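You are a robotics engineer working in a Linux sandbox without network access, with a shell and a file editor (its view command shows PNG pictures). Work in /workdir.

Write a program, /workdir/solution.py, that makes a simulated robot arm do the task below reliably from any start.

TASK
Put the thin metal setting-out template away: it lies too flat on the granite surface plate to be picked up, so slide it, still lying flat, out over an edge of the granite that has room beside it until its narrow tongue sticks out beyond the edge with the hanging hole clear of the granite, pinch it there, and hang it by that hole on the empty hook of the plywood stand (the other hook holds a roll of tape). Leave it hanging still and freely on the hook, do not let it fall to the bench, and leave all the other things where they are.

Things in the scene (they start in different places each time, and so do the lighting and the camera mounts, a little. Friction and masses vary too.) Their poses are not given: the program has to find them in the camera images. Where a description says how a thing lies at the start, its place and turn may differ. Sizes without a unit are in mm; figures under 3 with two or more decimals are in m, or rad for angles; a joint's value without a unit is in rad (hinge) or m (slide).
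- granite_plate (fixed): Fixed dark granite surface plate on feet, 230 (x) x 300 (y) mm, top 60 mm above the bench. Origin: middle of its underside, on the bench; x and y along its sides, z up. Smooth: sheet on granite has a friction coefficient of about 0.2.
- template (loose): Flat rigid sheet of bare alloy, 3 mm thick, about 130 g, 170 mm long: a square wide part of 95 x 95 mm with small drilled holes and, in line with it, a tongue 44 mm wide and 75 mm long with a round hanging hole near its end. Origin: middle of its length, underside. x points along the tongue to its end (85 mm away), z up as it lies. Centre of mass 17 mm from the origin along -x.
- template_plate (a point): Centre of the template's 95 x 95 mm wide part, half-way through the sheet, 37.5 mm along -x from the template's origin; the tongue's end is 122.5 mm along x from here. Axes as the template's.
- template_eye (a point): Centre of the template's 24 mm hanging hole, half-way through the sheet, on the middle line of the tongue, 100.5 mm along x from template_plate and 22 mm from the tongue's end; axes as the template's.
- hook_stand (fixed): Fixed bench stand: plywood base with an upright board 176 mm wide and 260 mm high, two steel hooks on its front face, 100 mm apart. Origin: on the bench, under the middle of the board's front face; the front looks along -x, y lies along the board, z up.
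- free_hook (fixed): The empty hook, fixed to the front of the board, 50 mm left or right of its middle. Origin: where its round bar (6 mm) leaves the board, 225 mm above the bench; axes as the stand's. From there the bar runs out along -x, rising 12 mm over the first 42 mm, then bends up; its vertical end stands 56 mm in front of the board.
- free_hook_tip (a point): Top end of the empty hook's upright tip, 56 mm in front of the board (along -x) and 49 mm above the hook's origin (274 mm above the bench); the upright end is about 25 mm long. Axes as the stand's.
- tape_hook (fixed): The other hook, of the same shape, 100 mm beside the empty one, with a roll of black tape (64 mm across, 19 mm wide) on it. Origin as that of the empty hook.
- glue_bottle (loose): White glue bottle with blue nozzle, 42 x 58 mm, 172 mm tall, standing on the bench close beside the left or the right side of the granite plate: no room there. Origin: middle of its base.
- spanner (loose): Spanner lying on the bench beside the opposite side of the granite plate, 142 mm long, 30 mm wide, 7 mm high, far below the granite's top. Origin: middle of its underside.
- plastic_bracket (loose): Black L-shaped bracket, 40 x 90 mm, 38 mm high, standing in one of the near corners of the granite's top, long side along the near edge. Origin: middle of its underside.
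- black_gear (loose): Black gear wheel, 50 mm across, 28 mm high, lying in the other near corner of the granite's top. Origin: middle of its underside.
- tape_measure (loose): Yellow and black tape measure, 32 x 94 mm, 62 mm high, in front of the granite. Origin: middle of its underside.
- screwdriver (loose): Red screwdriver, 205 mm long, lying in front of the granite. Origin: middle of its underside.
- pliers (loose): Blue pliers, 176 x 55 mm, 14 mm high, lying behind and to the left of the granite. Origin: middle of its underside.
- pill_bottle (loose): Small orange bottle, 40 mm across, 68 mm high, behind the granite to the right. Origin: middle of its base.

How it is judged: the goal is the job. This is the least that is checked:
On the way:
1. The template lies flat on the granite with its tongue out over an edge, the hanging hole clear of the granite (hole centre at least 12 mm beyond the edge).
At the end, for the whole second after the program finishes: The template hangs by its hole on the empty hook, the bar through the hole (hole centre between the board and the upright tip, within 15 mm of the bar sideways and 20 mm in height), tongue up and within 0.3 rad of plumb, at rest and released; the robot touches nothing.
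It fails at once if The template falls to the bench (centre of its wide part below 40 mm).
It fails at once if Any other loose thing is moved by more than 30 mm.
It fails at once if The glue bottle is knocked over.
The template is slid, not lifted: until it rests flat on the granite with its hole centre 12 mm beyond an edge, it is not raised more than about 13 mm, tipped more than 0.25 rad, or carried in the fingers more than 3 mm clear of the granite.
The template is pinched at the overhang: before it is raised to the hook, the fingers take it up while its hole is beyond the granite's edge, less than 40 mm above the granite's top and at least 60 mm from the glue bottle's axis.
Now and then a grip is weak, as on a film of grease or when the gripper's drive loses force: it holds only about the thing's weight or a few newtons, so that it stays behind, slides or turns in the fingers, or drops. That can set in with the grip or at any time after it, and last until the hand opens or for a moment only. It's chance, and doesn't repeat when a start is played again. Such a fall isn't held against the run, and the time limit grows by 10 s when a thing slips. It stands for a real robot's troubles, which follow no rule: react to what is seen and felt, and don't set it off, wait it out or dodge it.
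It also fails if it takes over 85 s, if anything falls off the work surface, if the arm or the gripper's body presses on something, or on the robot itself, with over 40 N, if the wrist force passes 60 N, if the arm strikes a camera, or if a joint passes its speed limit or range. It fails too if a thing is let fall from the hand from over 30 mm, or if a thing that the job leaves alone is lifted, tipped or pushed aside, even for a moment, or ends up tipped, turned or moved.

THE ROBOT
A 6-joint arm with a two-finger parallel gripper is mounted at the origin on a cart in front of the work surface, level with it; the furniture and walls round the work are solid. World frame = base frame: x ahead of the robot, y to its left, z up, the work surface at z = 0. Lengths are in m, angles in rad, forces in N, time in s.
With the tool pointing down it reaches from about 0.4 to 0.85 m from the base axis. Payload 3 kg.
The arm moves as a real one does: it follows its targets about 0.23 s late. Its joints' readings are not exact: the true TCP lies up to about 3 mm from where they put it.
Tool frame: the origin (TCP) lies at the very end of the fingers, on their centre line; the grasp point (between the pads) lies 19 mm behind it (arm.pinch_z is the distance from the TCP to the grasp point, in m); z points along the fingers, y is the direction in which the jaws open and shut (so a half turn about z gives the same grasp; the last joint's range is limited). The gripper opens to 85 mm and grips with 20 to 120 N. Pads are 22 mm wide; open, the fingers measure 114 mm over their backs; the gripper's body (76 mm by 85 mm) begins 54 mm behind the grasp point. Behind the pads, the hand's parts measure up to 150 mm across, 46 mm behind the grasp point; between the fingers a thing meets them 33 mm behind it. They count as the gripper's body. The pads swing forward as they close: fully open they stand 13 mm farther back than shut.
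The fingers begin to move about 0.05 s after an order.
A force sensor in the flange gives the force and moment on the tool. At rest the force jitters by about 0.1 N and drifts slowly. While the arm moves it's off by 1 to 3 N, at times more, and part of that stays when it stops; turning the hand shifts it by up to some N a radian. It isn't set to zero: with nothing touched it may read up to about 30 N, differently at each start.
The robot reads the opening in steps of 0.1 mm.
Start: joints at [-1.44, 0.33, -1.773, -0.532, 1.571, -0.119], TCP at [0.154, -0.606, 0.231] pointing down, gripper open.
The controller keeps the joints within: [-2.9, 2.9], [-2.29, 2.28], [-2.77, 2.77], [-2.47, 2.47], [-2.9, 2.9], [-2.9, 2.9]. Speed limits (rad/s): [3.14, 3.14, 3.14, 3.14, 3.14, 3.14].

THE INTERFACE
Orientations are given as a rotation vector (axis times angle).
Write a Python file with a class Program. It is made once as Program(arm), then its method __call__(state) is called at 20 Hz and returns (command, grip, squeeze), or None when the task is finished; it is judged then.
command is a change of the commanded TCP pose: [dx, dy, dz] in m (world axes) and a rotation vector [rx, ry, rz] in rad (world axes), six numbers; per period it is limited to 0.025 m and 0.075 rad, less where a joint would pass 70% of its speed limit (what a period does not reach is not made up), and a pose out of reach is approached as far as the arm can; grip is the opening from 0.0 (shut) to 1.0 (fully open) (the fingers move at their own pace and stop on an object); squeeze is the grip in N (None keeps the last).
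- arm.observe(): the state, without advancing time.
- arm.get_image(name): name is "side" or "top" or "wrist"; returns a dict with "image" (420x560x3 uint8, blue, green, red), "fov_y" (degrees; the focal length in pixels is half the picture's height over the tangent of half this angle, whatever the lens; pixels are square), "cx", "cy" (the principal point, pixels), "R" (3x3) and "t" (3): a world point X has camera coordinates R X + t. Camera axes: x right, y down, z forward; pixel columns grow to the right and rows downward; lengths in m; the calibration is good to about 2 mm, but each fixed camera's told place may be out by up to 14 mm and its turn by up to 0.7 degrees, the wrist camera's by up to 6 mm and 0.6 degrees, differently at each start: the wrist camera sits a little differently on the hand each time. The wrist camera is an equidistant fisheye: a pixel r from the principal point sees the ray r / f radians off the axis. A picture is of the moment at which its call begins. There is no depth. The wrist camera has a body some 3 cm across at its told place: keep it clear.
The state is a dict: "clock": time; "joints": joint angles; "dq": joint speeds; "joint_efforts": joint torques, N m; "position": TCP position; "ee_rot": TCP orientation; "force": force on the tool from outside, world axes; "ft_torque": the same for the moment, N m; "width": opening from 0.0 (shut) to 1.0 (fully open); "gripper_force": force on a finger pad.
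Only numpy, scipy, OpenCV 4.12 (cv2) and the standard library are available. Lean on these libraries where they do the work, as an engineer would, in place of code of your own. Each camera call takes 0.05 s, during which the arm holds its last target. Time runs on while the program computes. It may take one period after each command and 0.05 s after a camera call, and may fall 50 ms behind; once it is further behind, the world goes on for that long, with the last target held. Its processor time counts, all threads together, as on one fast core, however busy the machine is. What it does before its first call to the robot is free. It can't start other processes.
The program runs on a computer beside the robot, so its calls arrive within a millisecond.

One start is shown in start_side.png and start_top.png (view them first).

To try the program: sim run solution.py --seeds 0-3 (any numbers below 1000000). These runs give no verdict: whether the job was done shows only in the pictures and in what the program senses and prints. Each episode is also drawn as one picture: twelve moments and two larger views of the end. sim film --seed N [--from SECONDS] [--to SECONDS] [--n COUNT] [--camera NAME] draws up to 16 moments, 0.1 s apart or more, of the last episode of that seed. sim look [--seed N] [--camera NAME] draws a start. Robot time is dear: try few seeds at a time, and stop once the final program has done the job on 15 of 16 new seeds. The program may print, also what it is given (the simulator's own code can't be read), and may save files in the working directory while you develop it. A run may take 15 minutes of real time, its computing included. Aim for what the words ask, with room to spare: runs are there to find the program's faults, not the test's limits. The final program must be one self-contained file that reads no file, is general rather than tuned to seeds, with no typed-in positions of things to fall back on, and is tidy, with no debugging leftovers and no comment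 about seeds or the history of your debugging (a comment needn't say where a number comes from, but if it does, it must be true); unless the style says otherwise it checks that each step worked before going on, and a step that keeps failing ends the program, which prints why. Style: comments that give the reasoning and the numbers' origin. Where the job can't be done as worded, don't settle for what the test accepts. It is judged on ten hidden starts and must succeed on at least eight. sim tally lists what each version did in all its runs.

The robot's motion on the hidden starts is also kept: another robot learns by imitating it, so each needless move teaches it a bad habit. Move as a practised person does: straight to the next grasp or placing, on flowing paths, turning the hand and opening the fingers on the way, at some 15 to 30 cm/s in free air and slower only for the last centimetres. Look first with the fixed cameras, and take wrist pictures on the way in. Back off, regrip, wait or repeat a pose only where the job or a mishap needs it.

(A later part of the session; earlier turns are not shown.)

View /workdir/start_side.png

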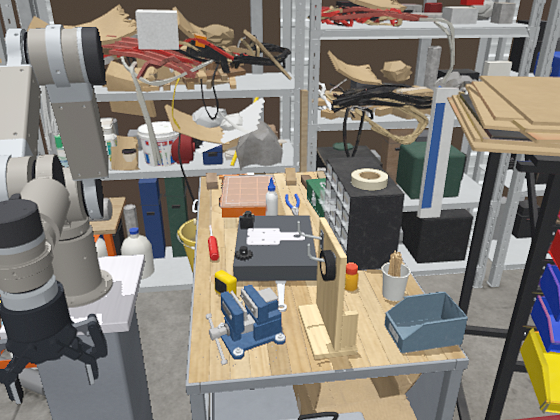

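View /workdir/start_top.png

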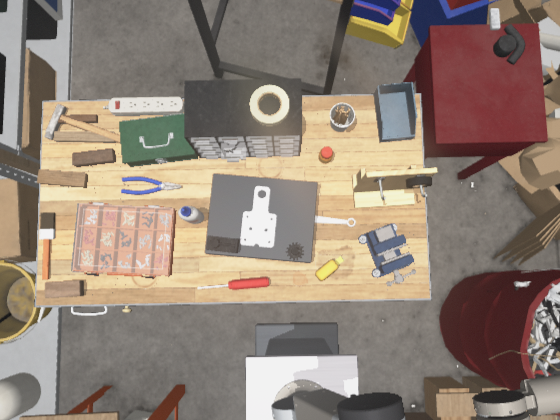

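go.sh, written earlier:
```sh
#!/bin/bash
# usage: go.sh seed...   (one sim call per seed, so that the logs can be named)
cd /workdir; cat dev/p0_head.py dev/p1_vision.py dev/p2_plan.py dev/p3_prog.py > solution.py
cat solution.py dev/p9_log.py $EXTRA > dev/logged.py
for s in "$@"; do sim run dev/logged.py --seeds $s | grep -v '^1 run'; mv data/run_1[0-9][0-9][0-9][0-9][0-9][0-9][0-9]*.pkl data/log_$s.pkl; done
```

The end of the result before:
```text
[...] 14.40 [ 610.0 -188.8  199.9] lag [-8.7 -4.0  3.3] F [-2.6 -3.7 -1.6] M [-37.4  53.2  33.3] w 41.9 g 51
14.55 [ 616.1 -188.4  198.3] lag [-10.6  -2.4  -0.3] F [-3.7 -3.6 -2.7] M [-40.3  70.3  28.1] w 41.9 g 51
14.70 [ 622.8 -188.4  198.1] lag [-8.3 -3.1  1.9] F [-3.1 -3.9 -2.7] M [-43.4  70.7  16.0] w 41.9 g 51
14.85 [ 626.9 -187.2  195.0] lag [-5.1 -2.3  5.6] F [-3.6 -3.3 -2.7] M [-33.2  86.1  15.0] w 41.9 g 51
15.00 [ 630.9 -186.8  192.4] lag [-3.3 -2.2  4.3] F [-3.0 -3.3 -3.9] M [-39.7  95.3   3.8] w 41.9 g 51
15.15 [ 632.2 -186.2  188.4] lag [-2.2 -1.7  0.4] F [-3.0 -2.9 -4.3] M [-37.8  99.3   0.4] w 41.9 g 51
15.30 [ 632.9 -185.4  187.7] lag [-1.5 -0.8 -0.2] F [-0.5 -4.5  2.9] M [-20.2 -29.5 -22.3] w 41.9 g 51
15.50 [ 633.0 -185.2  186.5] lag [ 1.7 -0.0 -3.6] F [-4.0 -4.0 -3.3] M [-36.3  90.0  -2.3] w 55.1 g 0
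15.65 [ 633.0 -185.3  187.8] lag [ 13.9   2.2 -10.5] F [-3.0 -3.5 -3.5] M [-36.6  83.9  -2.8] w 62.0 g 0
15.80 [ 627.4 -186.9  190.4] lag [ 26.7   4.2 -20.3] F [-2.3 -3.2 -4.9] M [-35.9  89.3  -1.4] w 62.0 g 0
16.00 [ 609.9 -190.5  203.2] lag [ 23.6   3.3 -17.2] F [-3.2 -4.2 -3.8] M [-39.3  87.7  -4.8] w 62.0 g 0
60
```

```bash
cd /workdir && cat dev/p0_head.py dev/p1_vision.py
```

```bash
cd /workdir && cat dev/p2_plan.py
```

```bash
cd /workdir && cat dev/p3_prog.py; cat dev/go.sh dev/p9_log.py dev/show.py dev/trace.py dev/t3.py
```

```text
"""Slide the setting-out template over the granite's edge, pinch its tongue, hang it up."""
from collections import deque
from functools import partial
from itertools import pairwise, product

import cv2
import numpy as np
from scipy.optimize import least_squares
from scipy.spatial.distance import cdist
from scipy.spatial.transform import Rotation

cv2.setNumThreads(1)

# ---- Sizes from the task description (m) ----
GRANITE_HALF = np.array([0.115, 0.150])
GRANITE_TOP = 0.060
SHEET = 0.003
# Along the template, from the centre of its wide part.
WIDE_HALF, EYE, TONGUE_END, MASS_CENTRE = 0.0475, 0.1005, 0.1225, 0.0205
TONGUE_HALF, EYE_RADIUS = 0.022, 0.012
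BOARD_HALF, BOARD_TOP, HOOK_OFFSET, BAR_RADIUS = 0.088, 0.260, 0.050, 0.003
# The hook's centre line as (x, z) in the stand's frame: root, start and end of the bend, and
# the centre of the round cap, a bar's radius below the tip.
HOOK = np.array([[0.0, 0.225], [-0.042, 0.237], [-0.056, 0.249], [-0.056, 0.271]])
TAPE_RADIUS, TAPE_WIDTH = 0.032, 0.019
OPENING, PAD_HALF, PAD_SWING = 0.085, 0.011, 0.013
BOTTLE_TOP, BRACKET_TOP = 0.172, GRANITE_TOP + 0.038
VICE_TOP = 0.110    # the bench vice is not in the description: triangulated from wrist pictures

X, Y, Z = np.eye(3)


class Pose:
    """A rigid placement: rotation matrix R and position p. Calling it maps points."""

    def __init__(self, p=(0, 0, 0), R=np.eye(3)):
        self.p, self.R = np.array(p, float), R

    def __call__(self, points):
        return np.asarray(points) @ self.R.T + self.p

    def __mul__(self, other):
        return Pose(self(other.p), self.R @ other.R)

    def inv(self):
        return Pose(-self.p @ self.R, self.R.T)

    def moved(self, offset):
        return Pose(self.p + offset, self.R)

    @property
    def yaw(self):
        return np.arctan2(self.R[1, 0], self.R[0, 0])


def turn(rotvec):
    return cv2.Rodrigues(np.array(rotvec, float))[0]


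def flat(x, y, z, yaw):
    return Pose((x, y, z), turn(yaw * Z))


def rotvec(R):
    return Rotation.from_matrix(R).as_rotvec()


def between(a, b, u):
    return Pose(a.p + u * (b.p - a.p), turn(u * rotvec(b.R @ a.R.T)) @ a.R)


class Failure(Exception):
    """The job cannot go on."""


def need(result, otherwise):
    if result is None:
        raise Failure(otherwise)
    return result


# ======================================================================================
# Vision: known outlines are fitted to the edges in the pictures
# ======================================================================================

# How a thing stands out from what lies round it: two sets of weights on the relative step in
# (blue, green, red) across its outline, of which the better one counts.
BRIGHTER = np.full(3, 1 / 3)
GREYER = np.array([2.0, 0, -2.3])       # than wood, whichever of the two is in the shade
DARK, STONE, METAL, EITHER = (np.r_[a, b] for a, b in (
    (-BRIGHTER, -BRIGHTER), (GREYER, GREYER), ((1.4, 0, -0.4), GREYER), (BRIGHTER, -BRIGHTER)))


class View:
    """One picture with its camera model; `shift` corrects the camera's told place."""

    def __init__(self, shot, fisheye=False, shift=0.0):
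        self.image = shot["image"]
        self.colour = self.image.astype(np.float32) + 20      # the offset tames noise in black
        self.R = np.array(shot["R"])
        self.eye = -self.R.T @ shot["t"] + shift
        self.focal = self.image.shape[0] / 2 / np.tan(np.radians(shot["fov_y"]) / 2)
        self.centre = np.array([shot["cx"], shot["cy"]])
        self.fisheye = fisheye

    def pixels(self, points):
        c = (points - self.eye) @ self.R.T
        r = np.hypot(c[..., :1], c[..., 1:2]) + 1e-12
        scale = np.arctan2(r, c[..., 2:]) / r if self.fisheye else 1 / c[..., 2:]
        return self.focal * scale * c[..., :2] + self.centre

    def sample(self, pixels):
        return cv2.remap(self.colour, pixels.astype(np.float32), None, cv2.INTER_LINEAR,
                         borderMode=cv2.BORDER_REPLICATE)

    def inside(self, pixels):
        return np.all((pixels > 3) & (pixels < np.array(self.image.shape[1::-1]) - 4), axis=-1)

    def plan(self, frame, half_x, half_y, step):
        """The picture laid on the x-y plane of `frame`, and the place of each cell."""
        x, y = np.meshgrid(np.arange(-half_x, half_x, step), np.arange(-half_y, half_y, step),
                           indexing="ij")
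        places = frame(np.dstack([x, y, 0 * x]))
        return self.sample(self.pixels(places)), places


class Edges:
    """Points on a thing's outline with their tangents, outward normals and colour weights."""

    def __init__(self, points, *others):
        self.arrays = [np.ones((len(points), 1)) * a for a in (points, *others)]
        self.points, self.along, self.out, self.colour = self.arrays

    def __add__(self, other):
        return Edges(*map(np.vstack, zip(self.arrays, other.arrays)))

    def where(self, keep):
        return Edges(*(a[keep] for a in self.arrays))


def line(a, b, out, colour, n):
    return Edges(np.linspace(a, b, n), np.subtract(b, a) / np.linalg.norm(np.subtract(b, a)),
                 out, colour)


def arc(centre, radius, u, v, colour, angles, sign=1):
    c, s = np.cos(angles)[:, None], np.sin(angles)[:, None]
    return Edges(centre + radius * (c * u + s * v), c * v - s * u, sign * (c * u + s * v), colour)


def pad_outline(eye):
    """The black faces of the fully open pads, in the tool frame."""
    parts = []
    for side in (-1, 1):
        y = side * OPENING / 2
        tip, back = -PAD_SWING, -PAD_SWING - 0.025
        parts += [line((-0.009, y, tip), (0.009, y, tip), Z, DARK, 8),
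                  line((-PAD_HALF, y, tip - 0.002), (-PAD_HALF, y, back), -X, DARK, 10),
                  line((PAD_HALF, y + side * 0.0015, tip - 0.004),
                       (PAD_HALF, y + side * 0.0015, back), X, DARK, 10)]
    return sum(parts[1:], parts[0])


def template_outline(eye):
    """The sheet's rim, leaving out the rounded corners and the notch at the back."""
    z, w, t = SHEET / 2, WIDE_HALF, TONGUE_HALF
    edges = arc(np.array([EYE, 0, z]), EYE_RADIUS, X, Y, METAL, np.arange(16) * np.pi / 8, -1)
    edges += line((TONGUE_END, -0.011, z), (TONGUE_END, 0.011, z), X, METAL, 8)
    for s in (-1, 1):
        edges += line((w + 0.009, s * t, z), (TONGUE_END - 0.011, s * t, z), s * Y, METAL, 12)
        edges += line((w, s * 0.030, z), (w, s * 0.039, z), X, METAL, 3)
        edges += line((-0.038, s * w, z), (0.038, s * w, z), s * Y, METAL, 10)
        edges += line((-w, s * 0.010, z), (-w, s * 0.038, z), -X, METAL, 4)
    # Where the cut side faces the camera, its lower edge shows as well.
    sight = eye - edges.points
    lower = edges.where(np.sum(sight * edges.out, axis=1) > 0.4 * np.linalg.norm(sight, axis=1))
    lower.points -= SHEET * Z
    return edges + lower


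def held_outline(eye):
    """The part of the sheet's rim that the fingers do not hide while they hold its tongue."""
    edges = template_outline(eye)
    x, y, _ = edges.points.T
    return edges.where((x > EYE - 0.02) | (np.abs(y) < 0.03) & (x < 0))


def granite_outline(eye):
    """The top face's edges that stand out against the bench: those whose side is hidden."""
    (a, b), z = GRANITE_HALF, GRANITE_TOP
    parts = []
    for s in (-1, 1):
        parts += [line((s * a, -0.9 * b, z), (s * a, 0.9 * b, z), s * X, STONE, 14),
                  line((-0.5 * a, s * b, z), (0.9 * a, s * b, z), s * Y, STONE, 14)]
    edges = sum(parts[1:], parts[0])
    sight = eye - edges.points
    return edges.where(np.sum(sight * edges.out, axis=1) < 0.06 * sight[:, 2])


def hook_outline(y, eye):
    """Both silhouette lines of the round bar, and the cap at its tip."""
    knots = np.c_[HOOK[:, 0], np.full(4, y), HOOK[:, 1]]
    sight = (eye - knots[3]) / np.linalg.norm(eye - knots[3])
    up = Z - sight * sight[2]
    up /= np.linalg.norm(up)
    edges = arc(knots[3], BAR_RADIUS, up, np.cross(sight, up), METAL, np.linspace(-1.4, 1.4, 7))
    for a, b, n in ((knots[0] * 0.8 + knots[1] * 0.2, knots[1], 8), (knots[2], knots[3], 4)):
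        out = np.cross(b - a, eye - a)
        out /= np.linalg.norm(out)
        for s in (-1, 1):
            edges += line(a + s * BAR_RADIUS * out, b + s * BAR_RADIUS * out, s * out, METAL, n)
    return edges


def stand_outline(free_y, eye):
    """The empty hook, the upright of the other, and the top of the board."""
    b, top = BOARD_HALF, BOARD_TOP - 0.002      # its corners are eased
    other = hook_outline(-free_y, eye)
    edges = hook_outline(free_y, eye) + other.where(other.points[:, 0] < -0.03)
    edges += line((0, -0.9 * b, top), (0, 0.9 * b, top), -X, EITHER, 14)
    edges += line((0.012, -0.9 * b, top), (0.012, 0.9 * b, top), X, EITHER, 8)
    for s in (-1, 1):
        edges += line((0, s * b, top - 0.04), (0, s * b, top - 0.005), s * Y, EITHER, 4)
    return edges


def edge_profiles(view, edges, pose, reach):
    """For each outline point, its pixel, its normal there and the edge strength along it."""
    pixel = view.pixels(pose(edges.points))
    along = view.pixels(pose(edges.points + 1e-4 * edges.along)) - pixel
    out = view.pixels(pose(edges.points + 1e-4 * edges.out)) - pixel
    along /= np.linalg.norm(along, axis=1, keepdims=True)
    normal = along[:, ::-1] * [1, -1]
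    normal *= np.sign(np.sum(normal * out, axis=1, keepdims=True))
    across = pixel[:, None] + np.arange(-reach - 1, reach + 2)[:, None] * normal[:, None]
    colour = sum(view.sample(across + k * along[:, None]) for k in (-1, 0, 1)) / 3
    step = (colour[:, :-2] - colour[:, 2:]) / cv2.blur(colour, (21, 1))[:, 1:-1]
    strength = np.einsum("ijk,ilk->lij", step, edges.colour.reshape(-1, 2, 3)).max(axis=0)
    return pixel, normal, strength * view.inside(across[:, 1:-1])


def fit(views, outline, place, spread, search=7):
    """Fit a thing's outline to the pictures.

    place(q) gives its pose, q = 0 being the guess and `spread` about how far each number
    may be out. The first three numbers are searched over that range, then all are refined.
    Returns q and the share of the outline in view that lies on an edge of the picture.
    """
    spread = np.array(spread, float)
    q = np.zeros(len(spread))
    guess = place(q)
    seen = []
    for view in views:
        edges = outline(guess.inv()(view.eye))
        keep = view.inside(view.pixels(guess(edges.points)))
        if keep.any():
            seen.append((view, edges.where(keep)))
    if not seen:
        return q, 0.0

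    def measure(reach):
        pose = place(q * spread)
        pixel, normal, strength = map(np.vstack, zip(*(
            edge_profiles(view, edges, pose, reach) for view, edges in seen)))
        nudged = [place((q + 1e-3 * e) * spread) for e in np.eye(len(q))]
        moved = np.array([np.vstack([view.pixels(p(edges.points)) for view, edges in seen])
                          for p in nudged])
        return np.sum((moved - pixel) * normal, axis=2).T / 1e-3, strength

    # Coarse search. An outline point slides along its normal nearly linearly with q, so
    # each trial pose is scored by look-ups in the profiles, blurred to the grid's pitch.
    slope, _ = measure(1)
    axis = np.linspace(-1, 1, 2 * search + 1)
    grid = np.stack(np.meshgrid(axis, axis, axis), axis=-1).reshape(-1, 3)
    shifts = np.rint(grid @ slope[:, :3].T).astype(int)
    reach = np.abs(shifts).max() + 1
    blur = max(0.6, np.median(np.linalg.norm(slope[:, :3], axis=1)) / search / 2)
    strength = np.clip(measure(reach)[1], 0, 0.4)
    strength = cv2.GaussianBlur(strength, (2 * int(3 * blur) + 1, 1), blur)
    score = strength[np.arange(len(slope)), shifts + reach].mean(axis=1)
    q[:3] = grid[np.argmax(score * (1 - 0.02 * np.sum(grid ** 2, axis=1)))]

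    for reach in (4, 3, 2):
        slope, strength = measure(reach + 1)
        rows = np.arange(len(slope))
        peak = 1 + np.argmax(strength[:, 1:-1], axis=1)
        a, b, c = (strength[rows, peak + k] for k in (-1, 0, 1))
        found = (b > 0.12) & (b >= a) & (b >= c)
        offset = peak - reach - 1 + 0.5 * (a - c) / np.minimum(a - 2 * b + c, -1e-6)
        A, offset = np.vstack([slope[found], np.eye(len(q))]), np.r_[offset[found], -q]
        dq = least_squares(lambda d: A @ d - offset, 0 * q, lambda d: A, loss="cauchy",
                           f_scale=reach / 3, max_nfev=5).x
        q += dq
    return q * spread, np.sum(np.abs(A @ dq - offset)[:-len(q)] < 1.0) / len(slope)


def fit_flat(views, outline, guess, shift, twist, height=0.0, search=7):
    """Fit a thing that lies or stands flat: x, y, turn and, if `height` is given, z."""
    def place(q):
        return flat(*(guess.p + [q[0], q[1], q[3]]), guess.yaw + q[2])
    q, support = fit(views, outline, place, (shift, shift, twist, height), search)
    return place(q), support


def mount_error(view, hand):
    """How far the wrist camera is from its told place (tool frame), from the open pads."""
    q, support = fit([view], pad_outline, lambda q: hand * Pose(q), (0.008, 0.008, 0.008))
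    return -q, support


# ---- First look, from the top camera ----

# The part of the bench the arm can work on: 0.4 to 0.85 m ahead, and a margin.
WORKSPACE = (0.625, 0.0), 0.325, 0.55


def workspace_plan(view, z, step):
    (x, y), half_x, half_y = WORKSPACE
    return view.plan(Pose((x, y, z)), half_x, half_y, step)


def warmth(plan):
    """About 0.4 for the bench's and the stand's wood and 0 for grey, in sun or shade."""
    return np.log(plan[..., 2] / plan[..., 0])


def box_mean(values, size_x, size_y, step):
    return cv2.blur(values, (int(size_y / step) | 1, int(size_x / step) | 1))


def find_granite(top):
    """The grey rectangle of the right size with wood all round it."""
    step = 0.005
    plan, places = workspace_plan(top, GRANITE_TOP, step)
    wood = np.clip(warmth(plan), 0, 0.3)
    size = 2 * GRANITE_HALF
    score = box_mean(wood, *(size + 0.06), step) - 1.2 * box_mean(wood, *size, step)
    granite = Pose(places.reshape(-1, 3)[np.argmax(score)] * [1, 1, 0])
    for shift, twist in ((0.03, 0.3), (0.008, 0.06)):
        granite, support = fit_flat([top], granite_outline, granite, shift, twist)
    return granite if support > 0.45 else None


def find_template(top, frame, half_x, half_y):
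    """The template lying flat in the given rectangle, by matching its shape at every turn."""
    step, radius = 0.004, 35
    plan, places = top.plan(frame, half_x + radius * step, half_y + radius * step, step)
    metal = plan.min(axis=2)
    u, v = (np.indices((2 * radius + 1,) * 2) - radius) * step
    best = []
    for yaw in np.arange(0, 2 * np.pi, 0.2):
        x, y = u * np.cos(yaw) + v * np.sin(yaw), np.abs(v * np.cos(yaw) - u * np.sin(yaw))
        outside = np.minimum(np.maximum(np.abs(x), y) - WIDE_HALF,
                             np.maximum(np.maximum(-x, x - TONGUE_END), y - TONGUE_HALF))
        inner, rim = (outside < 0) & (outside > -0.016), (outside > 0) & (outside < 0.012)
        kernel = (inner / inner.sum() - rim / rim.sum()).astype(np.float32)
        _, score, _, (j, i) = cv2.minMaxLoc(cv2.matchTemplate(metal, kernel, cv2.TM_CCORR))
        best.append((score, *places[i + radius, j + radius], frame.yaw + yaw))
    template, support = fit_flat([top], template_outline, flat(*max(best)[1:]), 0.01, 0.2)
    return template if support > 0.6 else None


def find_bottle(top, granite):
    """The glue bottle's axis: a blue nozzle on a white body, close beside the granite."""
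    step = 0.003
    nozzle_plane = granite * Pose((BOTTLE_TOP - 0.025) * Z)
    plan, places = top.plan(nozzle_plane, GRANITE_HALF[0], GRANITE_HALF[1] + 0.11, step)
    blue = np.clip(np.log(plan[..., 0] / plan[..., 1]), 0, 0.4)
    white = plan.min(axis=2) / np.median(plan.max(axis=2)) * (np.abs(warmth(plan)) < 0.2)
    score = box_mean(blue, 0.018, 0.018, step) * box_mean(white, 0.05, 0.05, step)
    x, y, _ = np.abs(granite.inv()(places)).transpose(2, 0, 1)
    score[(x > 0.07) | (y < GRANITE_HALF[1] + 0.02) | (y > GRANITE_HALF[1] + 0.08)] = 0
    if score.max() < 0.02:
        return None
    near = np.linalg.norm(places - places.reshape(-1, 3)[np.argmax(score)], axis=2) < 0.018
    return np.average(places[near], axis=0, weights=blue[near] ** 2) * [1, 1, 0]


def find_stand(top):
    """The stand and its empty hook's y: a black roll, a steel bar beside it, wood between."""
    step = 0.0025
    plan, places = workspace_plan(top, HOOK[0, 1], step)

    def at(values, x, y):
        return np.roll(values, (-round(x / step), -round(y / step)), (0, 1))

    def ridge(values, x, y):
        return np.maximum(values - np.maximum(at(values, x, y), at(values, -x, -y)), 0)

    roll = ridge(box_mean(-np.log(plan[..., 2]), 0.012, 0.045, step), 0.028, 0)
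    bar = ridge(box_mean(np.log(plan) @ (2, 0, -1), 0.025, 0.005, step), 0, 0.01)
    bar = cv2.dilate(bar, np.ones((9, 9)))      # the stand's turn shifts it by up to 10 mm
    wood = box_mean(np.clip(warmth(plan), 0, 0.3), 0.03, 0.02, step)
    sides = (-HOOK_OFFSET, HOOK_OFFSET)
    score = np.array([roll * at(bar, -0.012, 2 * y) * at(wood, 0, y) * at(wood, -0.035, y)
                      for y in sides])
    for _ in range(3):
        side, i, j = np.unravel_index(np.argmax(score), score.shape)
        score[side, np.linalg.norm(places - places[i, j], axis=2) < 0.04] = 0
        stand = Pose(places[i, j] * [1, 1, 0] + [0.8 * TAPE_WIDTH, sides[side], 0])
        for twist in (0.25, 0.1):
            stand, support = fit_flat([top], partial(stand_outline, sides[side]), stand,
                                      0.02, twist)
        if support > 0.6:
            # Of the places where a roll would hang, the brighter one has none.
            light = [top.sample(top.pixels(stand(np.array(
                [[(-0.7 * TAPE_WIDTH, y + dy, HOOK[0, 1]) for dy in (-0.02, 0.02)]])))).sum()
                for y in sides]
            return stand, sides[np.argmax(light)]
    return None


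def find_vice(top, stand):
    """Points over the bench vice, taken as the largest blue patch in front of the stand."""
    plan, places = top.plan(Pose(stand.p + (-0.2, 0, VICE_TOP)), 0.15, 0.2, 0.004)
    blue = (warmth(plan) < -0.15).astype(np.uint8)
    blue = cv2.morphologyEx(blue, cv2.MORPH_CLOSE, np.ones((5, 5)))     # bridge its steel jaws
    count, labels, stats, _ = cv2.connectedComponentsWithStats(blue)
    if count < 2:
        return np.zeros((0, 3))
    patch = places[labels == 1 + np.argmax(stats[1:, cv2.CC_STAT_AREA])]
    hull = cv2.convexHull(top.pixels(patch).astype(np.float32))
    # The camera sees its flank too: a point is on its top only if its foot is also in the patch.
    grid = places[::2, ::2].reshape(-1, 3)
    return grid[[all(cv2.pointPolygonTest(hull, pixel, False) >= 0 for pixel in pair)
                 for pair in zip(top.pixels(grid), top.pixels(grid * [1, 1, 0]))]]
```

```text


# ======================================================================================
# Planning
# ======================================================================================

DOWN = np.diag([1.0, -1.0, -1.0])       # the hand pointing down, its camera towards +x
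PRESS_AT, PRESS_GAP = 0.020, 0.046      # press at about the centre of mass
PRESS_ROOM = 0.003                      # the steering finger lands this far beside the sheet
PINCH_AT = EYE - 0.030                  # half-way between the hole's rim and the shoulders
PINCH_GAP, PINCH_DEPTH = 0.062, 0.011   # 9 mm beside the tongue; half a pad's width deep
CORNER = np.array([-0.057, 0.052])      # gear and bracket keep to x below, |y| above this
ROOM = 0.018                            # clearance wanted in free air

# The hand as balls (x, y, z, radius) in the tool frame: fingers, knuckles, body and wrist,
# and the camera.
HAND = np.array([(0, s * y, z, r) for s in (-1, 1) for y, z, r in (
    (0.036, -0.015, 0.012), (0.044, -0.040, 0.016), (0.052, -0.065, 0.02), (0.045, -0.095, 0.02))]
    + [(0, 0, z, 0.043) for z in np.arange(-0.11, -0.27, -0.03)]
    + [(0.085, -0.005, -0.143, 0.015)])

# The template's rim, as balls of no size in its own frame.
RIM = np.vstack([np.linspace((x0, s * y0, 0, 0), (x1, s * y1, 0, 0), n) for s in (-1, 1)
                 for x0, y0, x1, y1, n in (
                     (-WIDE_HALF, 0.008, -WIDE_HALF, 0.040, 4),
                     (-0.040, WIDE_HALF, 0.040, WIDE_HALF, 7),
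                     (WIDE_HALF, 0.040, WIDE_HALF, 0.040, 1),
                     (0.065, TONGUE_HALF, TONGUE_END - 0.003, TONGUE_HALF - 0.002, 4))])


def pad_setback(gap):
    """How far behind the TCP the finger ends are: they swing on an arc as the hand opens."""
    return np.interp(gap, (0, 0.02, 0.044, 0.062, OPENING), (0, 0, 0.002, 0.0057, PAD_SWING))


def press_pose(side, room=0.0):
    """The hand in the template's frame, ready to slide it towards the given side (+1: left).

    The hand is too stiff to load two fingertips evenly, and under one the sheet just pivots.
    So it is rolled a little: one tip presses on the sheet and drags it, the other reaches
    half-way down the sheet's side edge, on the outside of the bend, and makes it turn.
    """
    gap = PRESS_GAP + 2 * room
    roll = turn(side * SHEET / 2 / PRESS_GAP * X)
    pressing_tip = np.array([PRESS_AT, -side * (WIDE_HALF + room - gap), SHEET / 2])
    return Pose(pressing_tip + roll @ (0, -side * gap / 2, -pad_setback(gap)), roll @ DOWN)


def pinch_pose(lean):
    """The hand in the template's frame, astride the tongue and leaning over its end."""
    R = turn(lean * Y) @ DOWN
    return Pose(PINCH_AT * X + R[:, 2] * (PINCH_DEPTH + pad_setback(2 * TONGUE_HALF)), R)


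def hook_balls(y):
    return np.array([(x, y, z, BAR_RADIUS) for a, b in zip(HOOK, HOOK[1:])
                     for x, z in np.linspace(a, b, 5)])


def placed(pose, balls):
    return np.c_[pose(balls[:, :3]), balls[:, 3]]


def clearance(balls, others):
    gaps = cdist(balls[:, :3], others[:, :3]) - balls[:, 3:] - others[:, 3]
    return gaps.min(initial=np.inf)


class Scene:
    """The things that stay where they are, as first seen by the top camera."""

    def __init__(self, top):
        self.granite = need(find_granite(top), "the granite plate is not to be seen")
        self.bottle = need(find_bottle(top, self.granite), "the glue bottle is not to be seen")
        self.stand, self.free_y = need(find_stand(top), "the hook stand is not to be seen")
        self.vice = find_vice(top, self.stand)

    def correct(self, granite):
        """Move everything with the granite as the wrist camera sees it: they share one error."""
        shift = flat(*granite.p[:2], 0, granite.yaw) * self.granite.inv()
        self.granite, self.stand = shift * self.granite, shift * self.stand
        self.bottle, self.vice = shift(self.bottle), shift(self.vice)
        return shift

    def stand_balls(self):
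        """The board, the roll of tape and its hook."""
        board = [(0.006, y, z, 0.008) for y in np.linspace(-0.082, 0.082, 12)
                 for z in np.arange(BOARD_TOP - 0.006, 0.1, -0.025)]
        tape = [(-0.014, -self.free_y + 0.022 * np.cos(a), 0.213 + 0.022 * np.sin(a), 0.011)
                for a in np.arange(10) * np.pi / 5]
        return placed(self.stand, np.vstack([board, tape, hook_balls(-self.free_y)]))

    def bottle_balls(self):
        body = [(z, 0.029) for z in np.arange(0.025, 0.11, 0.015)]
        nozzle = [(0.125, 0.018), (0.145, 0.014), (0.165, 0.008)]
        return np.array([(*self.bottle[:2], z, r) for z, r in body + nozzle])

    def vice_balls(self):
        return np.c_[self.vice, np.zeros(len(self.vice))]

    def balls(self):
        return np.vstack([self.stand_balls(), placed(self.stand, hook_balls(self.free_y)),
                          self.bottle_balls(), self.vice_balls()])


def plan_pinch(scene):
    """Where to leave the template (granite's frame) and how far the hand leans to pinch it.

    At the hook the arm can pitch the hand only about 1 rad forward, so the hand takes the
    tongue leaning outward, as far as there is room. Beside the stand the tongue may point a
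    little towards the robot, so that the hand leans past the hooks.
    """
    side = -np.sign(scene.granite.inv()(scene.bottle)[1])
    others = scene.balls()
    options = []
    for lean in np.arange(0.58, 0.05, -0.04):
        for skew in (0.0, 0.08, 0.16, 0.24):
            # The fingers reach 67 mm in from the tongue's end and 40 mm to each side. This
            # overhang leaves them 7 mm; the centre of mass stays 18 mm or more inside.
            overhang = 0.074 + 0.040 * np.tan(skew)
            crossing = flat(0.002, side * GRANITE_HALF[1], GRANITE_TOP + SHEET / 2,
                            side * (np.pi / 2 + skew))
            site = crossing * Pose((overhang - TONGUE_END) * X)
            hand = scene.granite * site * pinch_pose(lean)
            room = min(clearance(placed(hand.moved(up * Z), HAND), others) for up in (0, 0.03))
            if room > ROOM:
                return site, lean
            options.append((room, site, lean))
    return max(options, key=lambda option: option[0])[1:]


def plan_slide(start, end):
    """A short, smooth way over the granite (its frame) past the things in the near corners."""
    ends = np.array([(*pose.p[:2], pose.yaw) for pose in (start, end)])
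    # Turn the way that takes the tongue round the far side, away from those things.
    straight = np.linspace(*ends, 12)
    side = np.sign(end.p[1])

    def cost(free):
        path = np.vstack([ends[0], free.reshape(-1, 3), ends[1]])
        x, y, yaw = path[1:-1].T[..., None]
        px = x + RIM[:, 0] * np.cos(yaw) - RIM[:, 1] * np.sin(yaw)
        py = y + RIM[:, 0] * np.sin(yaw) + RIM[:, 1] * np.cos(yaw)
        gap = np.hypot(np.maximum(px - CORNER[0], 0), np.maximum(CORNER[1] - np.abs(py), 0))
        gap -= np.maximum(np.minimum(CORNER[0] - px, np.abs(py) - CORNER[1]), 0)
        trespass = (0.012 - gap.min(axis=1), px.max(axis=1) - GRANITE_HALF[0] - 0.003,
                    (-side * py).max(axis=1) - GRANITE_HALF[1])
        steps = path * (1, 1, 0.07)     # a turn counts as the way of the wide part's corners
        return np.concatenate([np.diff(steps, axis=0).ravel(), np.diff(steps, 2, axis=0).ravel(),
                               5 * np.maximum(trespass, 0).ravel()])

    free = least_squares(cost, straight[1:-1].ravel(), x_scale=np.tile((1, 1, 14), 10),
                         max_nfev=25).x
    return [flat(x, y, end.p[2], yaw) for x, y, yaw in free.reshape(-1, 3)] + [end]


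# The arm's dimensions, fitted to its own joint and TCP readings.
SHOULDER, OFFSET, UPPER, FORE, LINK, TOOL = 0.2755, 0.0742, 0.3619, 0.3148, 0.232, 0.2269
FLANGE = np.array([[0.0, -1, 0], [0, 0, -1], [1, 0, 0]])


def hand_at(q):
    """The hand's pose for the joint angles q."""
    base, slopes = turn(q[0] * Z), np.cumsum(q[1:4] * (1, -1, 1))
    lengths = np.array([UPPER, FORE, LINK])
    wrist = base @ (lengths @ np.sin(slopes), OFFSET, SHOULDER + lengths @ np.cos(slopes))
    R = base @ turn(slopes[2] * Y) @ turn(q[4] * Z) @ turn(-q[5] * Y) @ FLANGE
    return Pose(wrist + TOOL * R[:, 2], R)


def posture(hand):
    """The joint angles for a hand pose, and the link from joint 4 to the wrist as balls."""
    wrist = hand(-TOOL * Z)
    q1 = np.arctan2(wrist[1], wrist[0]) - np.arcsin(OFFSET / np.hypot(*wrist[:2]))
    base = turn(q1 * Z)
    pointing = hand.R[:, 2] @ base
    slope, q5 = np.arctan2(-pointing[2], pointing[0]), np.arccos(-pointing[1])
    last = base @ turn(slope * Y) @ turn(q5 * Z)
    joint4 = wrist - LINK * last[:, 2]
    r, _, h = joint4 @ base - SHOULDER * Z
    bend = np.arccos(np.clip((r * r + h * h - UPPER ** 2 - FORE ** 2) / (2 * UPPER * FORE), -1, 1))
    q2 = np.arctan2(r, h) - np.arctan2(FORE * np.sin(bend), UPPER + FORE * np.cos(bend))
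    q6 = np.arctan2(-hand.R[:, 0] @ last[:, 0], hand.R[:, 0] @ last[:, 2])
    return (np.array([q1, q2, -bend, slope - q2 - bend, q5, q6]),
            np.linspace((*joint4, 0.055), (*wrist, 0.04), 6))


def plan_hanging(scene, held):
    """The template's way down the hook (stand's frame), from above the tip to hanging.

    The hole follows the bar, and the sheet stays roughly square to it: fairly flat on the
    upright, plumb at the end. If the glue bottle is in the wide part's way, the sheet
    comes in turned and swung aside, and straightens last.
    """
    def on_hook(x, z, tilt, yaw, aside=0.0):
        R = turn(-aside * X) @ turn(yaw * Z) @ turn(-tilt * Y)
        return Pose((x, scene.free_y, z), R) * Pose(-EYE * X)

    (tip_x, tip_z), rest_x = HOOK[3], -0.032
    rest_z = np.interp(-rest_x, -HOOK[:2, 0], HOOK[:2, 1]) - (EYE_RADIUS - BAR_RADIUS) + 0.002
    grasp, vice, bottle = held.inv(), scene.vice_balls(), scene.bottle_balls()

    # As near plumb as joint 4's range and the vice allow; a slight turn eases that joint.
    for tilt, last_yaw in product(np.arange(np.pi / 2, 0.9, -0.04), (0, 0.2)):
        last = on_hook(rest_x, rest_z, tilt, last_yaw)
        joints, link = posture(scene.stand * last * grasp)
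        if joints[3] > -2.40 and clearance(link, vice) > ROOM:
            break

    others = np.vstack([scene.stand_balls(), bottle])
    options = []
    for aside, yaw in ((0, 0), (0, 0.2), (0.1, 0.2), (0.1, 0.35), (0.2, 0.35), (0.3, 0.35),
                       (0.3, 0.5), (0.4, 0.5)):
        yaw = max(yaw, last_yaw)
        way = [on_hook(tip_x, tip_z + 0.018, 0.5, yaw),
               on_hook(tip_x, tip_z - 0.008, 0.5, yaw),
               on_hook(*HOOK[2] + (0.001, 0), 0.68, yaw, aside / 2),
               on_hook(*HOOK[1] + (0, 0.001), 0.98, yaw, aside),
               on_hook(rest_x - 0.002, rest_z + 0.007, min(1.35, tilt), (yaw + last_yaw) / 2, aside),
               last]
        trial = [scene.stand * between(a, b, u) for a, b in pairwise(way) for u in (0.3, 0.6, 1)]
        room = min(min(clearance(placed(pose, RIM), bottle),
                       clearance(placed(pose * grasp, HAND), others) + 0.006) for pose in trial)
        if room > ROOM:
            return way
        options.append((room, way))
    return max(options, key=lambda option: option[0])[1]


def plan_carry(scene, start, end, held):
    """The via pose nearest the straight way by which hand and template clear everything."""
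    balls, others = np.vstack([HAND, placed(held, RIM)]), scene.balls()
    options = []
    for up, back in sorted(product((0, 0.025, 0.05, 0.08, 0.11), (0, 0.025, 0.05, 0.08)), key=sum):
        via = between(start, end, 0.45).moved((-back, 0, up))
        trial = [placed(between(a, b, u), balls) for a, b in pairwise((start, via, end))
                 for u in (0.2, 0.4, 0.6, 0.8)]
        room = min(min(clearance(b, others), b[:, 2].min() - BRACKET_TOP) for b in trial)
        if room > 1.3 * ROOM:       # a little more than usual, as the arm cuts the corner
            return via
        options.append((room, via))
    return max(options, key=lambda option: option[0])[1]
```

```text


# ======================================================================================
# Motion
# ======================================================================================

PERIOD = 0.05
PLAY = 0.0098           # measured: after reversing, a joint sticks until its target is this far on
PRESS_FORCE = 15.0      # well above the force sensor's error, well below the 60 N limit


class Mover:
    """Drives the hand along chained straight moves; its generators yield once per period.

    The target is the mean of the last 0.3 s of the path, which rounds the corners and
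    softens starts and stops, so that one move flows into the next.
    """

    def __init__(self, arm):
        self.arm = arm
        self.state = arm.observe()
        self.sent = self.aim = self.hand
        self.trail = deque([self.sent] * 6, maxlen=6)
        self.gap, self.squeeze = OPENING, None
        self.mount = np.zeros(3)
        self.forces = deque([self.state["force"]], maxlen=4)
        self.zero = self.state["force"]
        self.heading, self.farthest = np.ones(6), self.state["joints"]
        self.settled_heading = None
        self.pressing, self.trim = False, np.zeros(6)
        self.period_missed = False
        self.watch = None

    @property
    def hand(self):
        return Pose(self.state["position"], turn(self.state["ee_rot"]))

    @property
    def width(self):
        return self.state["width"] * OPENING

    def update(self, state):
        self.state = state
        self.forces.append(state["force"])

    def tare(self):
        self.zero = np.mean(self.forces, axis=0)

    def felt(self):
        return self.state["force"] - self.zero

    def bumped(self, limit=7.0):
        """A quick rise in force. The zero creeps along, as turning the hand shifts it."""
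        self.zero = self.zero + 0.08 * self.felt()
        return np.linalg.norm(self.felt()) > limit

    def look(self):
        self.state = self.arm.observe()
        self.period_missed = True
        return View(self.arm.get_image("wrist"), True, self.hand.R @ self.mount)

    def allow_for_play(self, on, pressing=False):
        """The arm trims its joints' play itself, but only when slow and touching nothing."""
        self.settled_heading = self.heading if on else None
        self.pressing, self.trim = pressing, np.zeros(6)

    def regulate_pressure(self):
        """Hold the pressing force with whichever joint can do so without reversing."""
        excess = self.felt()[2] - PRESS_FORCE
        rise = 1e-5 * np.clip(excess - np.clip(excess, -2, 2), -20, 20)     # at about 10 N/mm
        for joint, lever in ((2, 0.39), (1, -0.55), (3, -LINK)):    # hand's rise per radian
            if rise * lever * self.heading[joint] > 0:
                self.trim[joint] += rise / lever
                break

    def command(self):
        R = Rotation.from_matrix([pose.R for pose in self.trail]).mean().as_matrix()
        target = self.aim = Pose(np.mean([pose.p for pose in self.trail], axis=0), R)
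        q = posture(target)[0]
        onward = (q - self.farthest) * self.heading
        turned_back = onward < -3e-4
        self.heading = np.where(turned_back, -self.heading, self.heading)
        self.farthest = np.where((onward > 0) | turned_back, q, self.farthest)
        if self.pressing:
            self.regulate_pressure()
        if self.settled_heading is not None:
            target = hand_at(q + self.trim + PLAY / 2 * (self.heading - self.settled_heading))
        # Stay inside the controller's limits per period, since it drops what exceeds them.
        step, twist = target.p - self.sent.p, rotvec(target.R @ self.sent.R.T)
        share = 1 / max(1, np.linalg.norm(step) / 0.024, np.linalg.norm(twist) / 0.072,
                        np.abs(q - posture(self.sent)[0]).max() / 0.1)
        self.sent = between(self.sent, target, share)
        return np.r_[step, twist] * share, self.gap / OPENING, self.squeeze

    def tick(self, pose):
        self.trail.append(pose)
        if self.period_missed:      # a picture took this period: go straight on to the next
            self.period_missed = False
            return
        yield
        if self.watch:
            self.watch()

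    def go(self, goal, speed, spin=1.2, until=None):
        """Move to a pose. Returns True if it was cut short by `until`."""
        start = self.trail[-1]
        duration = max(np.linalg.norm(goal.p - start.p) / speed,
                       np.linalg.norm(rotvec(goal.R @ start.R.T)) / spin)
        n = max(1, round(duration / PERIOD))
        for k in range(1, n + 1):
            yield from self.tick(between(start, goal, k / n))
            if until and until():
                return True
        return False

    def hold(self, duration, until=None):
        for _ in range(round(duration / PERIOD)):
            if until and until():
                return True
            yield from self.tick(self.trail[-1])
        return False

    def arrive(self, within):
        goal = self.trail[-1].p
        yield from self.hold(0.8, lambda: np.linalg.norm(self.hand.p - goal) < within)

    def halt(self):
        self.allow_for_play(False)
        self.trail.extend([self.hand] * self.trail.maxlen)


# ======================================================================================
# The job
# ======================================================================================

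FREE_AIR = 0.27         # m/s
SQUEEZE = 50.0          # N: ample for the sheet's 0.07 N m about the pinch
ATTEMPTS = 4


class Slip(Exception):
    """The template is no longer in the fingers as it was taken."""


class Program:
    def __init__(self, arm):
        self.arm = arm
        self.move = Mover(arm)
        self.steps = self.job()

    def __call__(self, state):
        self.move.update(state)
        try:
            next(self.steps)
        except StopIteration:
            print("The template hangs still on the hook.")
            return None
        except Failure as failure:
            print("Stopped:", failure)
            return None
        return self.move.command()

    def job(self):
        self.survey()
        yield from self.fly_in()
        for _ in range(ATTEMPTS):
            if not self.overhangs():
                yield from self.slide()
                if not self.overhangs():
                    continue
                yield from self.move_over_tongue()
            try:
                yield from self.pinch()
                yield from self.carry()
                yield from self.thread()
            except Slip as slip:
                print(f"At {self.move.state['clock']:.1f} s {slip}: taking it again.")
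                yield from self.recover()
            else:
                yield from self.release()
                return
        raise Failure(f"the template was not on the hook after {ATTEMPTS} attempts")

    # ---- Looking ----

    def survey(self):
        move = self.move
        mount, support = mount_error(move.look(), move.hand)
        if support > 0.6:
            move.mount = mount
        top = View(self.arm.get_image("top"))
        self.scene = Scene(top)
        lying = self.scene.granite * Pose((GRANITE_TOP + SHEET / 2) * Z)
        self.template = need(find_template(top, lying, *GRANITE_HALF),
                             "the template is not to be seen on the granite")
        self.site, self.lean = plan_pinch(self.scene)
        self.side = np.sign(self.site.p[1])
        self.slide_way = plan_slide(self.scene.granite.inv() * self.template, self.site)

    def see_lying(self, view, guess, shift, twist, height=0.0):
        """Update the template's place on the granite; False if it is not near the guess."""
        template, support = fit_flat([view], template_outline, guess, shift, twist, height)
        if support > 0.5:
            self.template = template
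        return support > 0.5

    def see_held(self, view):
        """Update the template's place in the fingers; raise Slip if it has shifted much."""
        hand, held = self.move.hand, self.held
        pivot = held(PINCH_AT * X)

        def place(q):
            shifted = Pose(pivot + (q[0], q[3], q[1]), turn((0, q[2], q[4])))
            return shifted * Pose(-pivot) * held

        q, support = fit([view], held_outline, lambda q: hand * place(q),
                         (0.003, 0.003, 0.06, 0.002, 0.02), search=4)
        moved = pinch_pose(self.lean) * place(q)
        if (support < 0.45 or np.linalg.norm(moved(PINCH_AT * X) - PINCH_AT * X) > 0.006
                or np.linalg.norm(rotvec(moved.R)) > 0.12):
            raise Slip("the template has moved in the fingers")
        self.held = place(q)

    def feel_held(self):
        if self.move.width < 2 * TONGUE_HALF - 0.006:
            raise Slip("the fingers are empty")
        if self.move.state["gripper_force"] < 0.4 * SQUEEZE:
            raise Slip("the grip has gone weak")

    def overhangs(self):
        """Whether the template lies where it was meant to, with room for the fingers."""
        granite = self.scene.granite
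        error = (granite * self.site).inv() * self.template
        along, across, _ = error(PINCH_AT * X) - PINCH_AT * X
        return -0.004 < along < 0.010 and abs(across) < 0.008 and abs(error.yaw) < 0.1

    # ---- Sliding ----

    def fly_in(self):
        """Straight to above the template, correcting the top camera's view on the way down."""
        move, scene = self.move, self.scene
        move.gap = PRESS_GAP + 2 * PRESS_ROOM
        above = (self.template * press_pose(self.side, PRESS_ROOM)).moved(0.14 * Z)
        back = move.hand.p - above.p
        yield from move.go(above.moved(0.08 * back / np.linalg.norm(back)), FREE_AIR)
        yield from move.go(above * Pose((-0.01, 0, 0.04)), 0.22)
        view = move.look()
        granite, support = fit_flat([view], granite_outline, scene.granite, 0.03, 0.05, 0.004)
        if support < 0.45:
            raise Failure("the wrist camera does not find the granite's edges")
        if not self.see_lying(view, scene.correct(granite) * self.template, 0.008, 0.06, 0.003):
            raise Failure("the wrist camera does not find the template")
        self.site, self.lean = plan_pinch(scene)

    def land(self):
        """Glide down on to the sheet until the fingertip bears on it.

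        The shallow forward slope has the joints already running the way the slide goes,
        and the arm's lag leaves the target about 2 mm low, which makes the pressing force.
        """
        move = self.move
        move.gap = PRESS_GAP + 2 * PRESS_ROOM
        landing = press_pose(self.side, PRESS_ROOM)

        def glide(height):
            return self.template * landing.moved((-3.5 * height, 0, height))

        yield from move.go(glide(0.007).moved(0.02 * Z), 0.18)
        self.see_lying(move.look(), self.template, 0.005, 0.04, 0.003)
        yield from move.go(glide(0.007), 0.10)
        yield from move.go(glide(0.0035), 0.04)
        move.tare()
        if not (yield from move.go(glide(-0.006), 0.02, until=lambda: move.felt()[2] > 3)):
            raise Failure("the fingers do not meet the template where it was seen")
        self.template.p[2] = self.level = move.hand.p[2] - landing.p[2]
        return press_pose(self.side).moved((self.template.inv()(move.hand.p) - landing.p) * X)

    def slide(self):
        move, granite = self.move, self.scene.granite
        grasp = yield from self.land()
        depth = move.aim.p[2]
        for pose in move.trail:
            pose.p[2] = depth
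        move.allow_for_play(True, pressing=True)
        move.gap = PRESS_GAP        # brings the steering finger against the edge

        def drag_to(pose):
            goal = granite * pose * grasp
            return move.go(Pose((*goal.p[:2], depth), goal.R), 0.09, 0.9)

        def follows():
            view = move.look()
            guess = move.hand * grasp.inv()
            self.template = flat(*guess.p[:2], self.level, guess.yaw)
            return (self.see_lying(view, self.template, 0.008, 0.2)
                    and np.linalg.norm(guess(EYE * X) - self.template(EYE * X)) < 0.008)

        for k, pose in enumerate(self.slide_way[:-1] + [self.site]):
            yield from drag_to(pose)
            if k % 3 == 2 and not follows():
                break
        yield from move.hold(0.45)
        follows()
        move.allow_for_play(False)
        yield from move.go(move.trail[-1].moved(0.016 * Z), 0.10)
        if not self.overhangs():
            print("The template did not follow the fingers: sliding it again.")
            yield from self.find_again()

    # ---- Pinching and hanging ----

    def move_over_tongue(self):
        move = self.move
        move.gap = PINCH_GAP
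        yield from move.go((self.template * pinch_pose(self.lean)).moved(0.028 * Z), 0.18)
        self.see_lying(move.look(), self.template, 0.005, 0.05)

    def pinch(self):
        move = self.move
        self.pinch_place = self.template * pinch_pose(self.lean)
        move.tare()
        if (yield from move.go(self.pinch_place, 0.08, until=move.bumped)):
            raise Failure("the fingers meet something on their way round the tongue")
        yield from move.arrive(0.003)
        move.gap, move.squeeze = 0.0, SQUEEZE
        yield from move.hold(0.5, lambda: move.state["gripper_force"] > 0.8 * SQUEEZE)
        self.held = move.hand.inv() * self.template
        self.feel_held()
        move.watch = self.feel_held

    def carry(self):
        """Lift the template and bring its hole over the hook's tip."""
        move, scene = self.move, self.scene
        self.way = plan_hanging(scene, self.held)

        def entry(share=0.0):
            """Above the tip, or a share of the way back along the approach from front left."""
            hand = scene.stand * self.way[0] * self.held.inv()
            return hand.moved(share * scene.stand.R @ (-0.06, 0.04, 0.02))

        lifted = self.pinch_place.moved(0.065 * Z)      # clear of the bracket before turning
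        via = plan_carry(scene, lifted, entry(1), self.held)
        yield from move.go(lifted, 0.18)
        self.see_held(move.look())
        for goal in (via, entry(1)):
            start = move.trail[-1]
            for u in (0.5, 1):
                yield from move.go(between(start, goal, u), FREE_AIR - 0.03)
                self.see_held(move.look())

        yield from move.go(entry(0.55), 0.10)
        views = [move.look()]
        self.see_held(views[0])
        scene.stand, support = fit_flat(views, partial(stand_outline, scene.free_y), scene.stand,
                                        0.012, 0.05, 0.003)
        yield from move.go(entry(), 0.10)
        views.append(move.look())
        self.see_held(views[1])
        scene.stand, support = fit_flat(views, partial(hook_outline, scene.free_y), scene.stand,
                                        0.004, 0.01, 0.002)
        if support < 0.4:
            raise Failure("the wrist camera does not find the hook")
        yield from move.go(entry(), 0.05)
        yield from move.arrive(0.005)

    def thread(self):
        """Lower the hole over the tip and along the bar, tilting the sheet upright."""
        move = self.move
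        move.tare()
        for k, pose in enumerate(self.way[1:]):
            if k == 1:
                move.watch = None       # from here on the hook would catch it
                move.allow_for_play(True)
            if (yield from move.go(self.scene.stand * pose * self.held.inv(), 0.06, 0.65,
                                   until=move.bumped)):
                raise Failure("bump")
        move.allow_for_play(False)
        yield from move.arrive(0.002)

    def release(self):
        move = self.move
        move.look()
        move.gap = PINCH_GAP
        yield from move.hold(0.15)
        yield from move.go(move.trail[-1] * Pose(-0.06 * Z), 0.15)
        for _ in range(20):
            move.look()
            yield from move.hold(0.2)

    # ---- Mishaps ----

    def recover(self):
        move = self.move
        move.watch = None
        move.halt()
        if move.width > 2 * TONGUE_HALF - 0.006:
            yield from self.put_back()
        move.gap = PINCH_GAP
        yield from move.hold(0.25)
        near = np.linalg.norm(move.hand.p - self.pinch_place.p) < 0.08
        if not (near and self.see_lying(move.look(), self.template, 0.008, 0.1) and self.overhangs()):
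            yield from self.find_again()

    def put_back(self):
        move = self.move
        yield from move.go(self.pinch_place, 0.10)
        yield from move.arrive(0.003)

    def find_again(self):
        raise Failure("lost")
        yield
#!/bin/bash
# usage: go.sh seed...   (one sim call per seed, so that the logs can be named)
cd /workdir; cat dev/p0_head.py dev/p1_vision.py dev/p2_plan.py dev/p3_prog.py > solution.py
cat solution.py dev/p9_log.py $EXTRA > dev/logged.py
for s in "$@"; do sim run dev/logged.py --seeds $s | grep -v '^1 run'; mv data/run_1[0-9][0-9][0-9][0-9][0-9][0-9][0-9]*.pkl data/log_$s.pkl; done


import pickle as _pickle, time as _time
np.set_printoptions(precision=2, suppress=True, linewidth=200)
_Inner = Program
class _Arm:
    def __init__(s, arm): s.arm=arm; s.pics=[]; s.pinch_z=arm.pinch_z
    def observe(s): return s.arm.observe()
    def get_image(s, n):
        st=s.arm.observe(); d=s.arm.get_image(n); s.pics.append(dict(d,name=n,st=st)); return d
_fits=[]; _fit=fit; _now=[0]
def fit(views, outline, place, spread, search=7):
    q,sup=_fit(views,outline,place,spread,search)
    if views[-1].fisheye:
        print('%.2f'%_now[0],getattr(outline,'func',outline).__name__[:-8],(q*1000).round(1),'%.2f'%sup)
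        p=place(q); v=views[-1]
        _fits.append((id(v.image),v.pixels(p(outline(p.inv()(v.eye)).points)),sup))
    return q,sup
class Program:
    def __init__(s, arm): s.arm=_Arm(arm); s.p=_Inner(s.arm); s.log=[]
    def __call__(s, st):
        _now[0]=st['clock']
        try: r=s.p(st)
        except Exception:
            import traceback; print(traceback.format_exc()); r=None
        s.log.append(dict(st,cp=s.p.move.sent.p,cR=s.p.move.sent.R,gap=s.p.move.gap))
        if r is None:
            print('lean %.2f side %d'%(s.p.lean,s.p.side))
            for p in s.arm.pics: p['fits']=[f[1:] for f in _fits if f[0]==id(p['image'])]
            _pickle.dump((s.log,s.arm.pics),open('/workdir/data/run_%d.pkl'%_time.time_ns(),'wb'))
        return r
import pickle,sys,cv2,numpy as np
log,pics=pickle.load(open(f'data/log_{sys.argv[1]}.pkl','rb'))
a=int(sys.argv[2]) if len(sys.argv)>2 else 0; b=int(sys.argv[3]) if len(sys.argv)>3 else a+16
I=[]
for i,p in list(enumerate(pics))[a:b]:
    im=(255*(p['image']/255)**.75).astype('u1')
    for px,s in p['fits']:
        for u in px:
            if abs(u).max()<2000: cv2.circle(im,tuple(np.rint(u*8).astype(int)),8,(0,0,255),-1,cv2.LINE_AA,3)
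    cv2.putText(im,'%d %.2f '%(i,p['st']['clock'])+' '.join('%.2f'%f[1] for f in p['fits']),(5,20),0,.7,(0,255,0),2); I.append(im)
w=4 if len(I)>9 else 3
while len(I)%w: I.append(I[0]*0)
cv2.imwrite('pics/s.png',np.vstack([np.hstack(I[i:i+w]) for i in range(0,len(I),w)]))
import pickle,sys,numpy as np
np.set_printoptions(precision=1,suppress=True,linewidth=200,floatmode='fixed')
log,pics=pickle.load(open(f'data/log_{sys.argv[1]}.pkl','rb')); f0=log[0]['force']; t0=log[0]['ft_torque']
for l in log[::int(sys.argv[4]) if len(sys.argv)>4 else 1]:
    if float(sys.argv[2])<=l['clock']<=float(sys.argv[3]): print('%.2f'%l['clock'],l['position']*1000,'lag',(l['position']-l['cp'])*1000,'F',l['force']-f0,'M',(l['ft_torque']-t0)*100,'w %.1f g %.0f'%(l['width']*85,l['gripper_force']))
import pickle,time,ik
exec("".join(open('dev/'+f).read() for f in ('p0_head.py','p1_vision.py','p2_plan.py')))
np.set_printoptions(precision=2,suppress=True,linewidth=200)
def sheet_dist(P):
    x,y,z=P.T; y=abs(y)
    d=np.minimum(np.maximum(np.maximum(abs(x),y)-WIDE_HALF,0),np.maximum(np.maximum(np.maximum(-x,x-TONGUE_END),y-TONGUE_HALF),0))
    d=np.maximum(d,EYE_RADIUS-np.hypot(x-EYE,y)); return np.hypot(d,np.maximum(abs(z)-SHEET/2,0))
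caps=[pickle.load(open(f'data/cap_{s}.pkl','rb'))['top'] for s in range(12)]
Rm=Rotation.from_matrix([c['R'] for c in caps]).mean().as_matrix(); em=np.mean([-c['R'].T@c['t'] for c in caps],0)
shots=[(s,caps[s]) for s in range(12)]+[(s,dict(caps[0],R=Rm,t=-Rm@em,image=cv2.imread(f'data/top_{s}.png'))) for s in range(100,148)]
if __name__=='__main__':
  I=[]
  for s,c in shots:
    v=View(c); sc=Scene(v); G,S,fy=sc.granite,sc.stand,sc.free_y; t0=time.time()
    site,lean=plan_pinch(sc); t1=time.time()
    held=pinch_pose(lean).inv(); way=plan_hanging(sc,held); t3=time.time()
    O=sc.stand_balls(); hb=np.array([(x,fy,z) for a,b in zip(HOOK,HOOK[1:]) for x,z in np.linspace(a,b,40)])
    O2=np.vstack([O,np.c_[S(hb),np.full(len(hb),.003)]])
    tr=[between(a*Pose(EYE*X),b*Pose(EYE*X),u)*Pose(-EYE*X) for a,b in zip(way,way[1:]) for u in np.linspace(0,1,8)]
    rim=RIM
    cs=[min(sheet_dist(p.inv()(hb)).min()-.003 for p in tr[k*8:k*8+8]) for k in range(5)]
    q,link=posture(S*way[-1]*held.inv()); H=placed(G*site*pinch_pose(lean),HAND)
    print(s,'lean %.2f skew %.2f room %3.0f %3.0f|'%(lean,abs(site.yaw)-np.pi/2,1000*clearance(H,O2),1000*clearance(H,sc.vice_balls())),
      'yaw %.2f %.2f aside %.1f off %2.0f bottle %3.0f hand %3.0f tip %2.0f vice %2.0f'%(way[0].yaw,np.arctan2(-way[-1].R[0,1],way[-1].R[1,1]),-way[3].R[2,1],90-np.degrees(np.arcsin(way[-1].R[2,0]-1e-9)),1000*min(clearance(placed(S*p,rim),sc.bottle_balls()) for p in tr),1000*min(clearance(placed(S*p*held.inv(),HAND),np.vstack([O,sc.bottle_balls()])) for p in tr),1000*min(clearance(placed(p*held.inv(),HAND),hook_balls(fy)) for p in tr),1000*clearance(link,sc.vice_balls())),(np.array(cs)*1000).round(0),'%.2f'%min(posture(S*p*held.inv())[0][3] for p in tr),link[0,:3],len(sc.vice))
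    im=v.image.copy()
    for u in v.pixels(sc.vice): cv2.circle(im,tuple(np.rint(u).astype(int)),0,(0,0,255))
    I.append(im[70:310,100:440])
  cv2.imwrite('pics/T.png',np.vstack([np.hstack(I[i:i+5]) for i in range(30,60,5)]))
```

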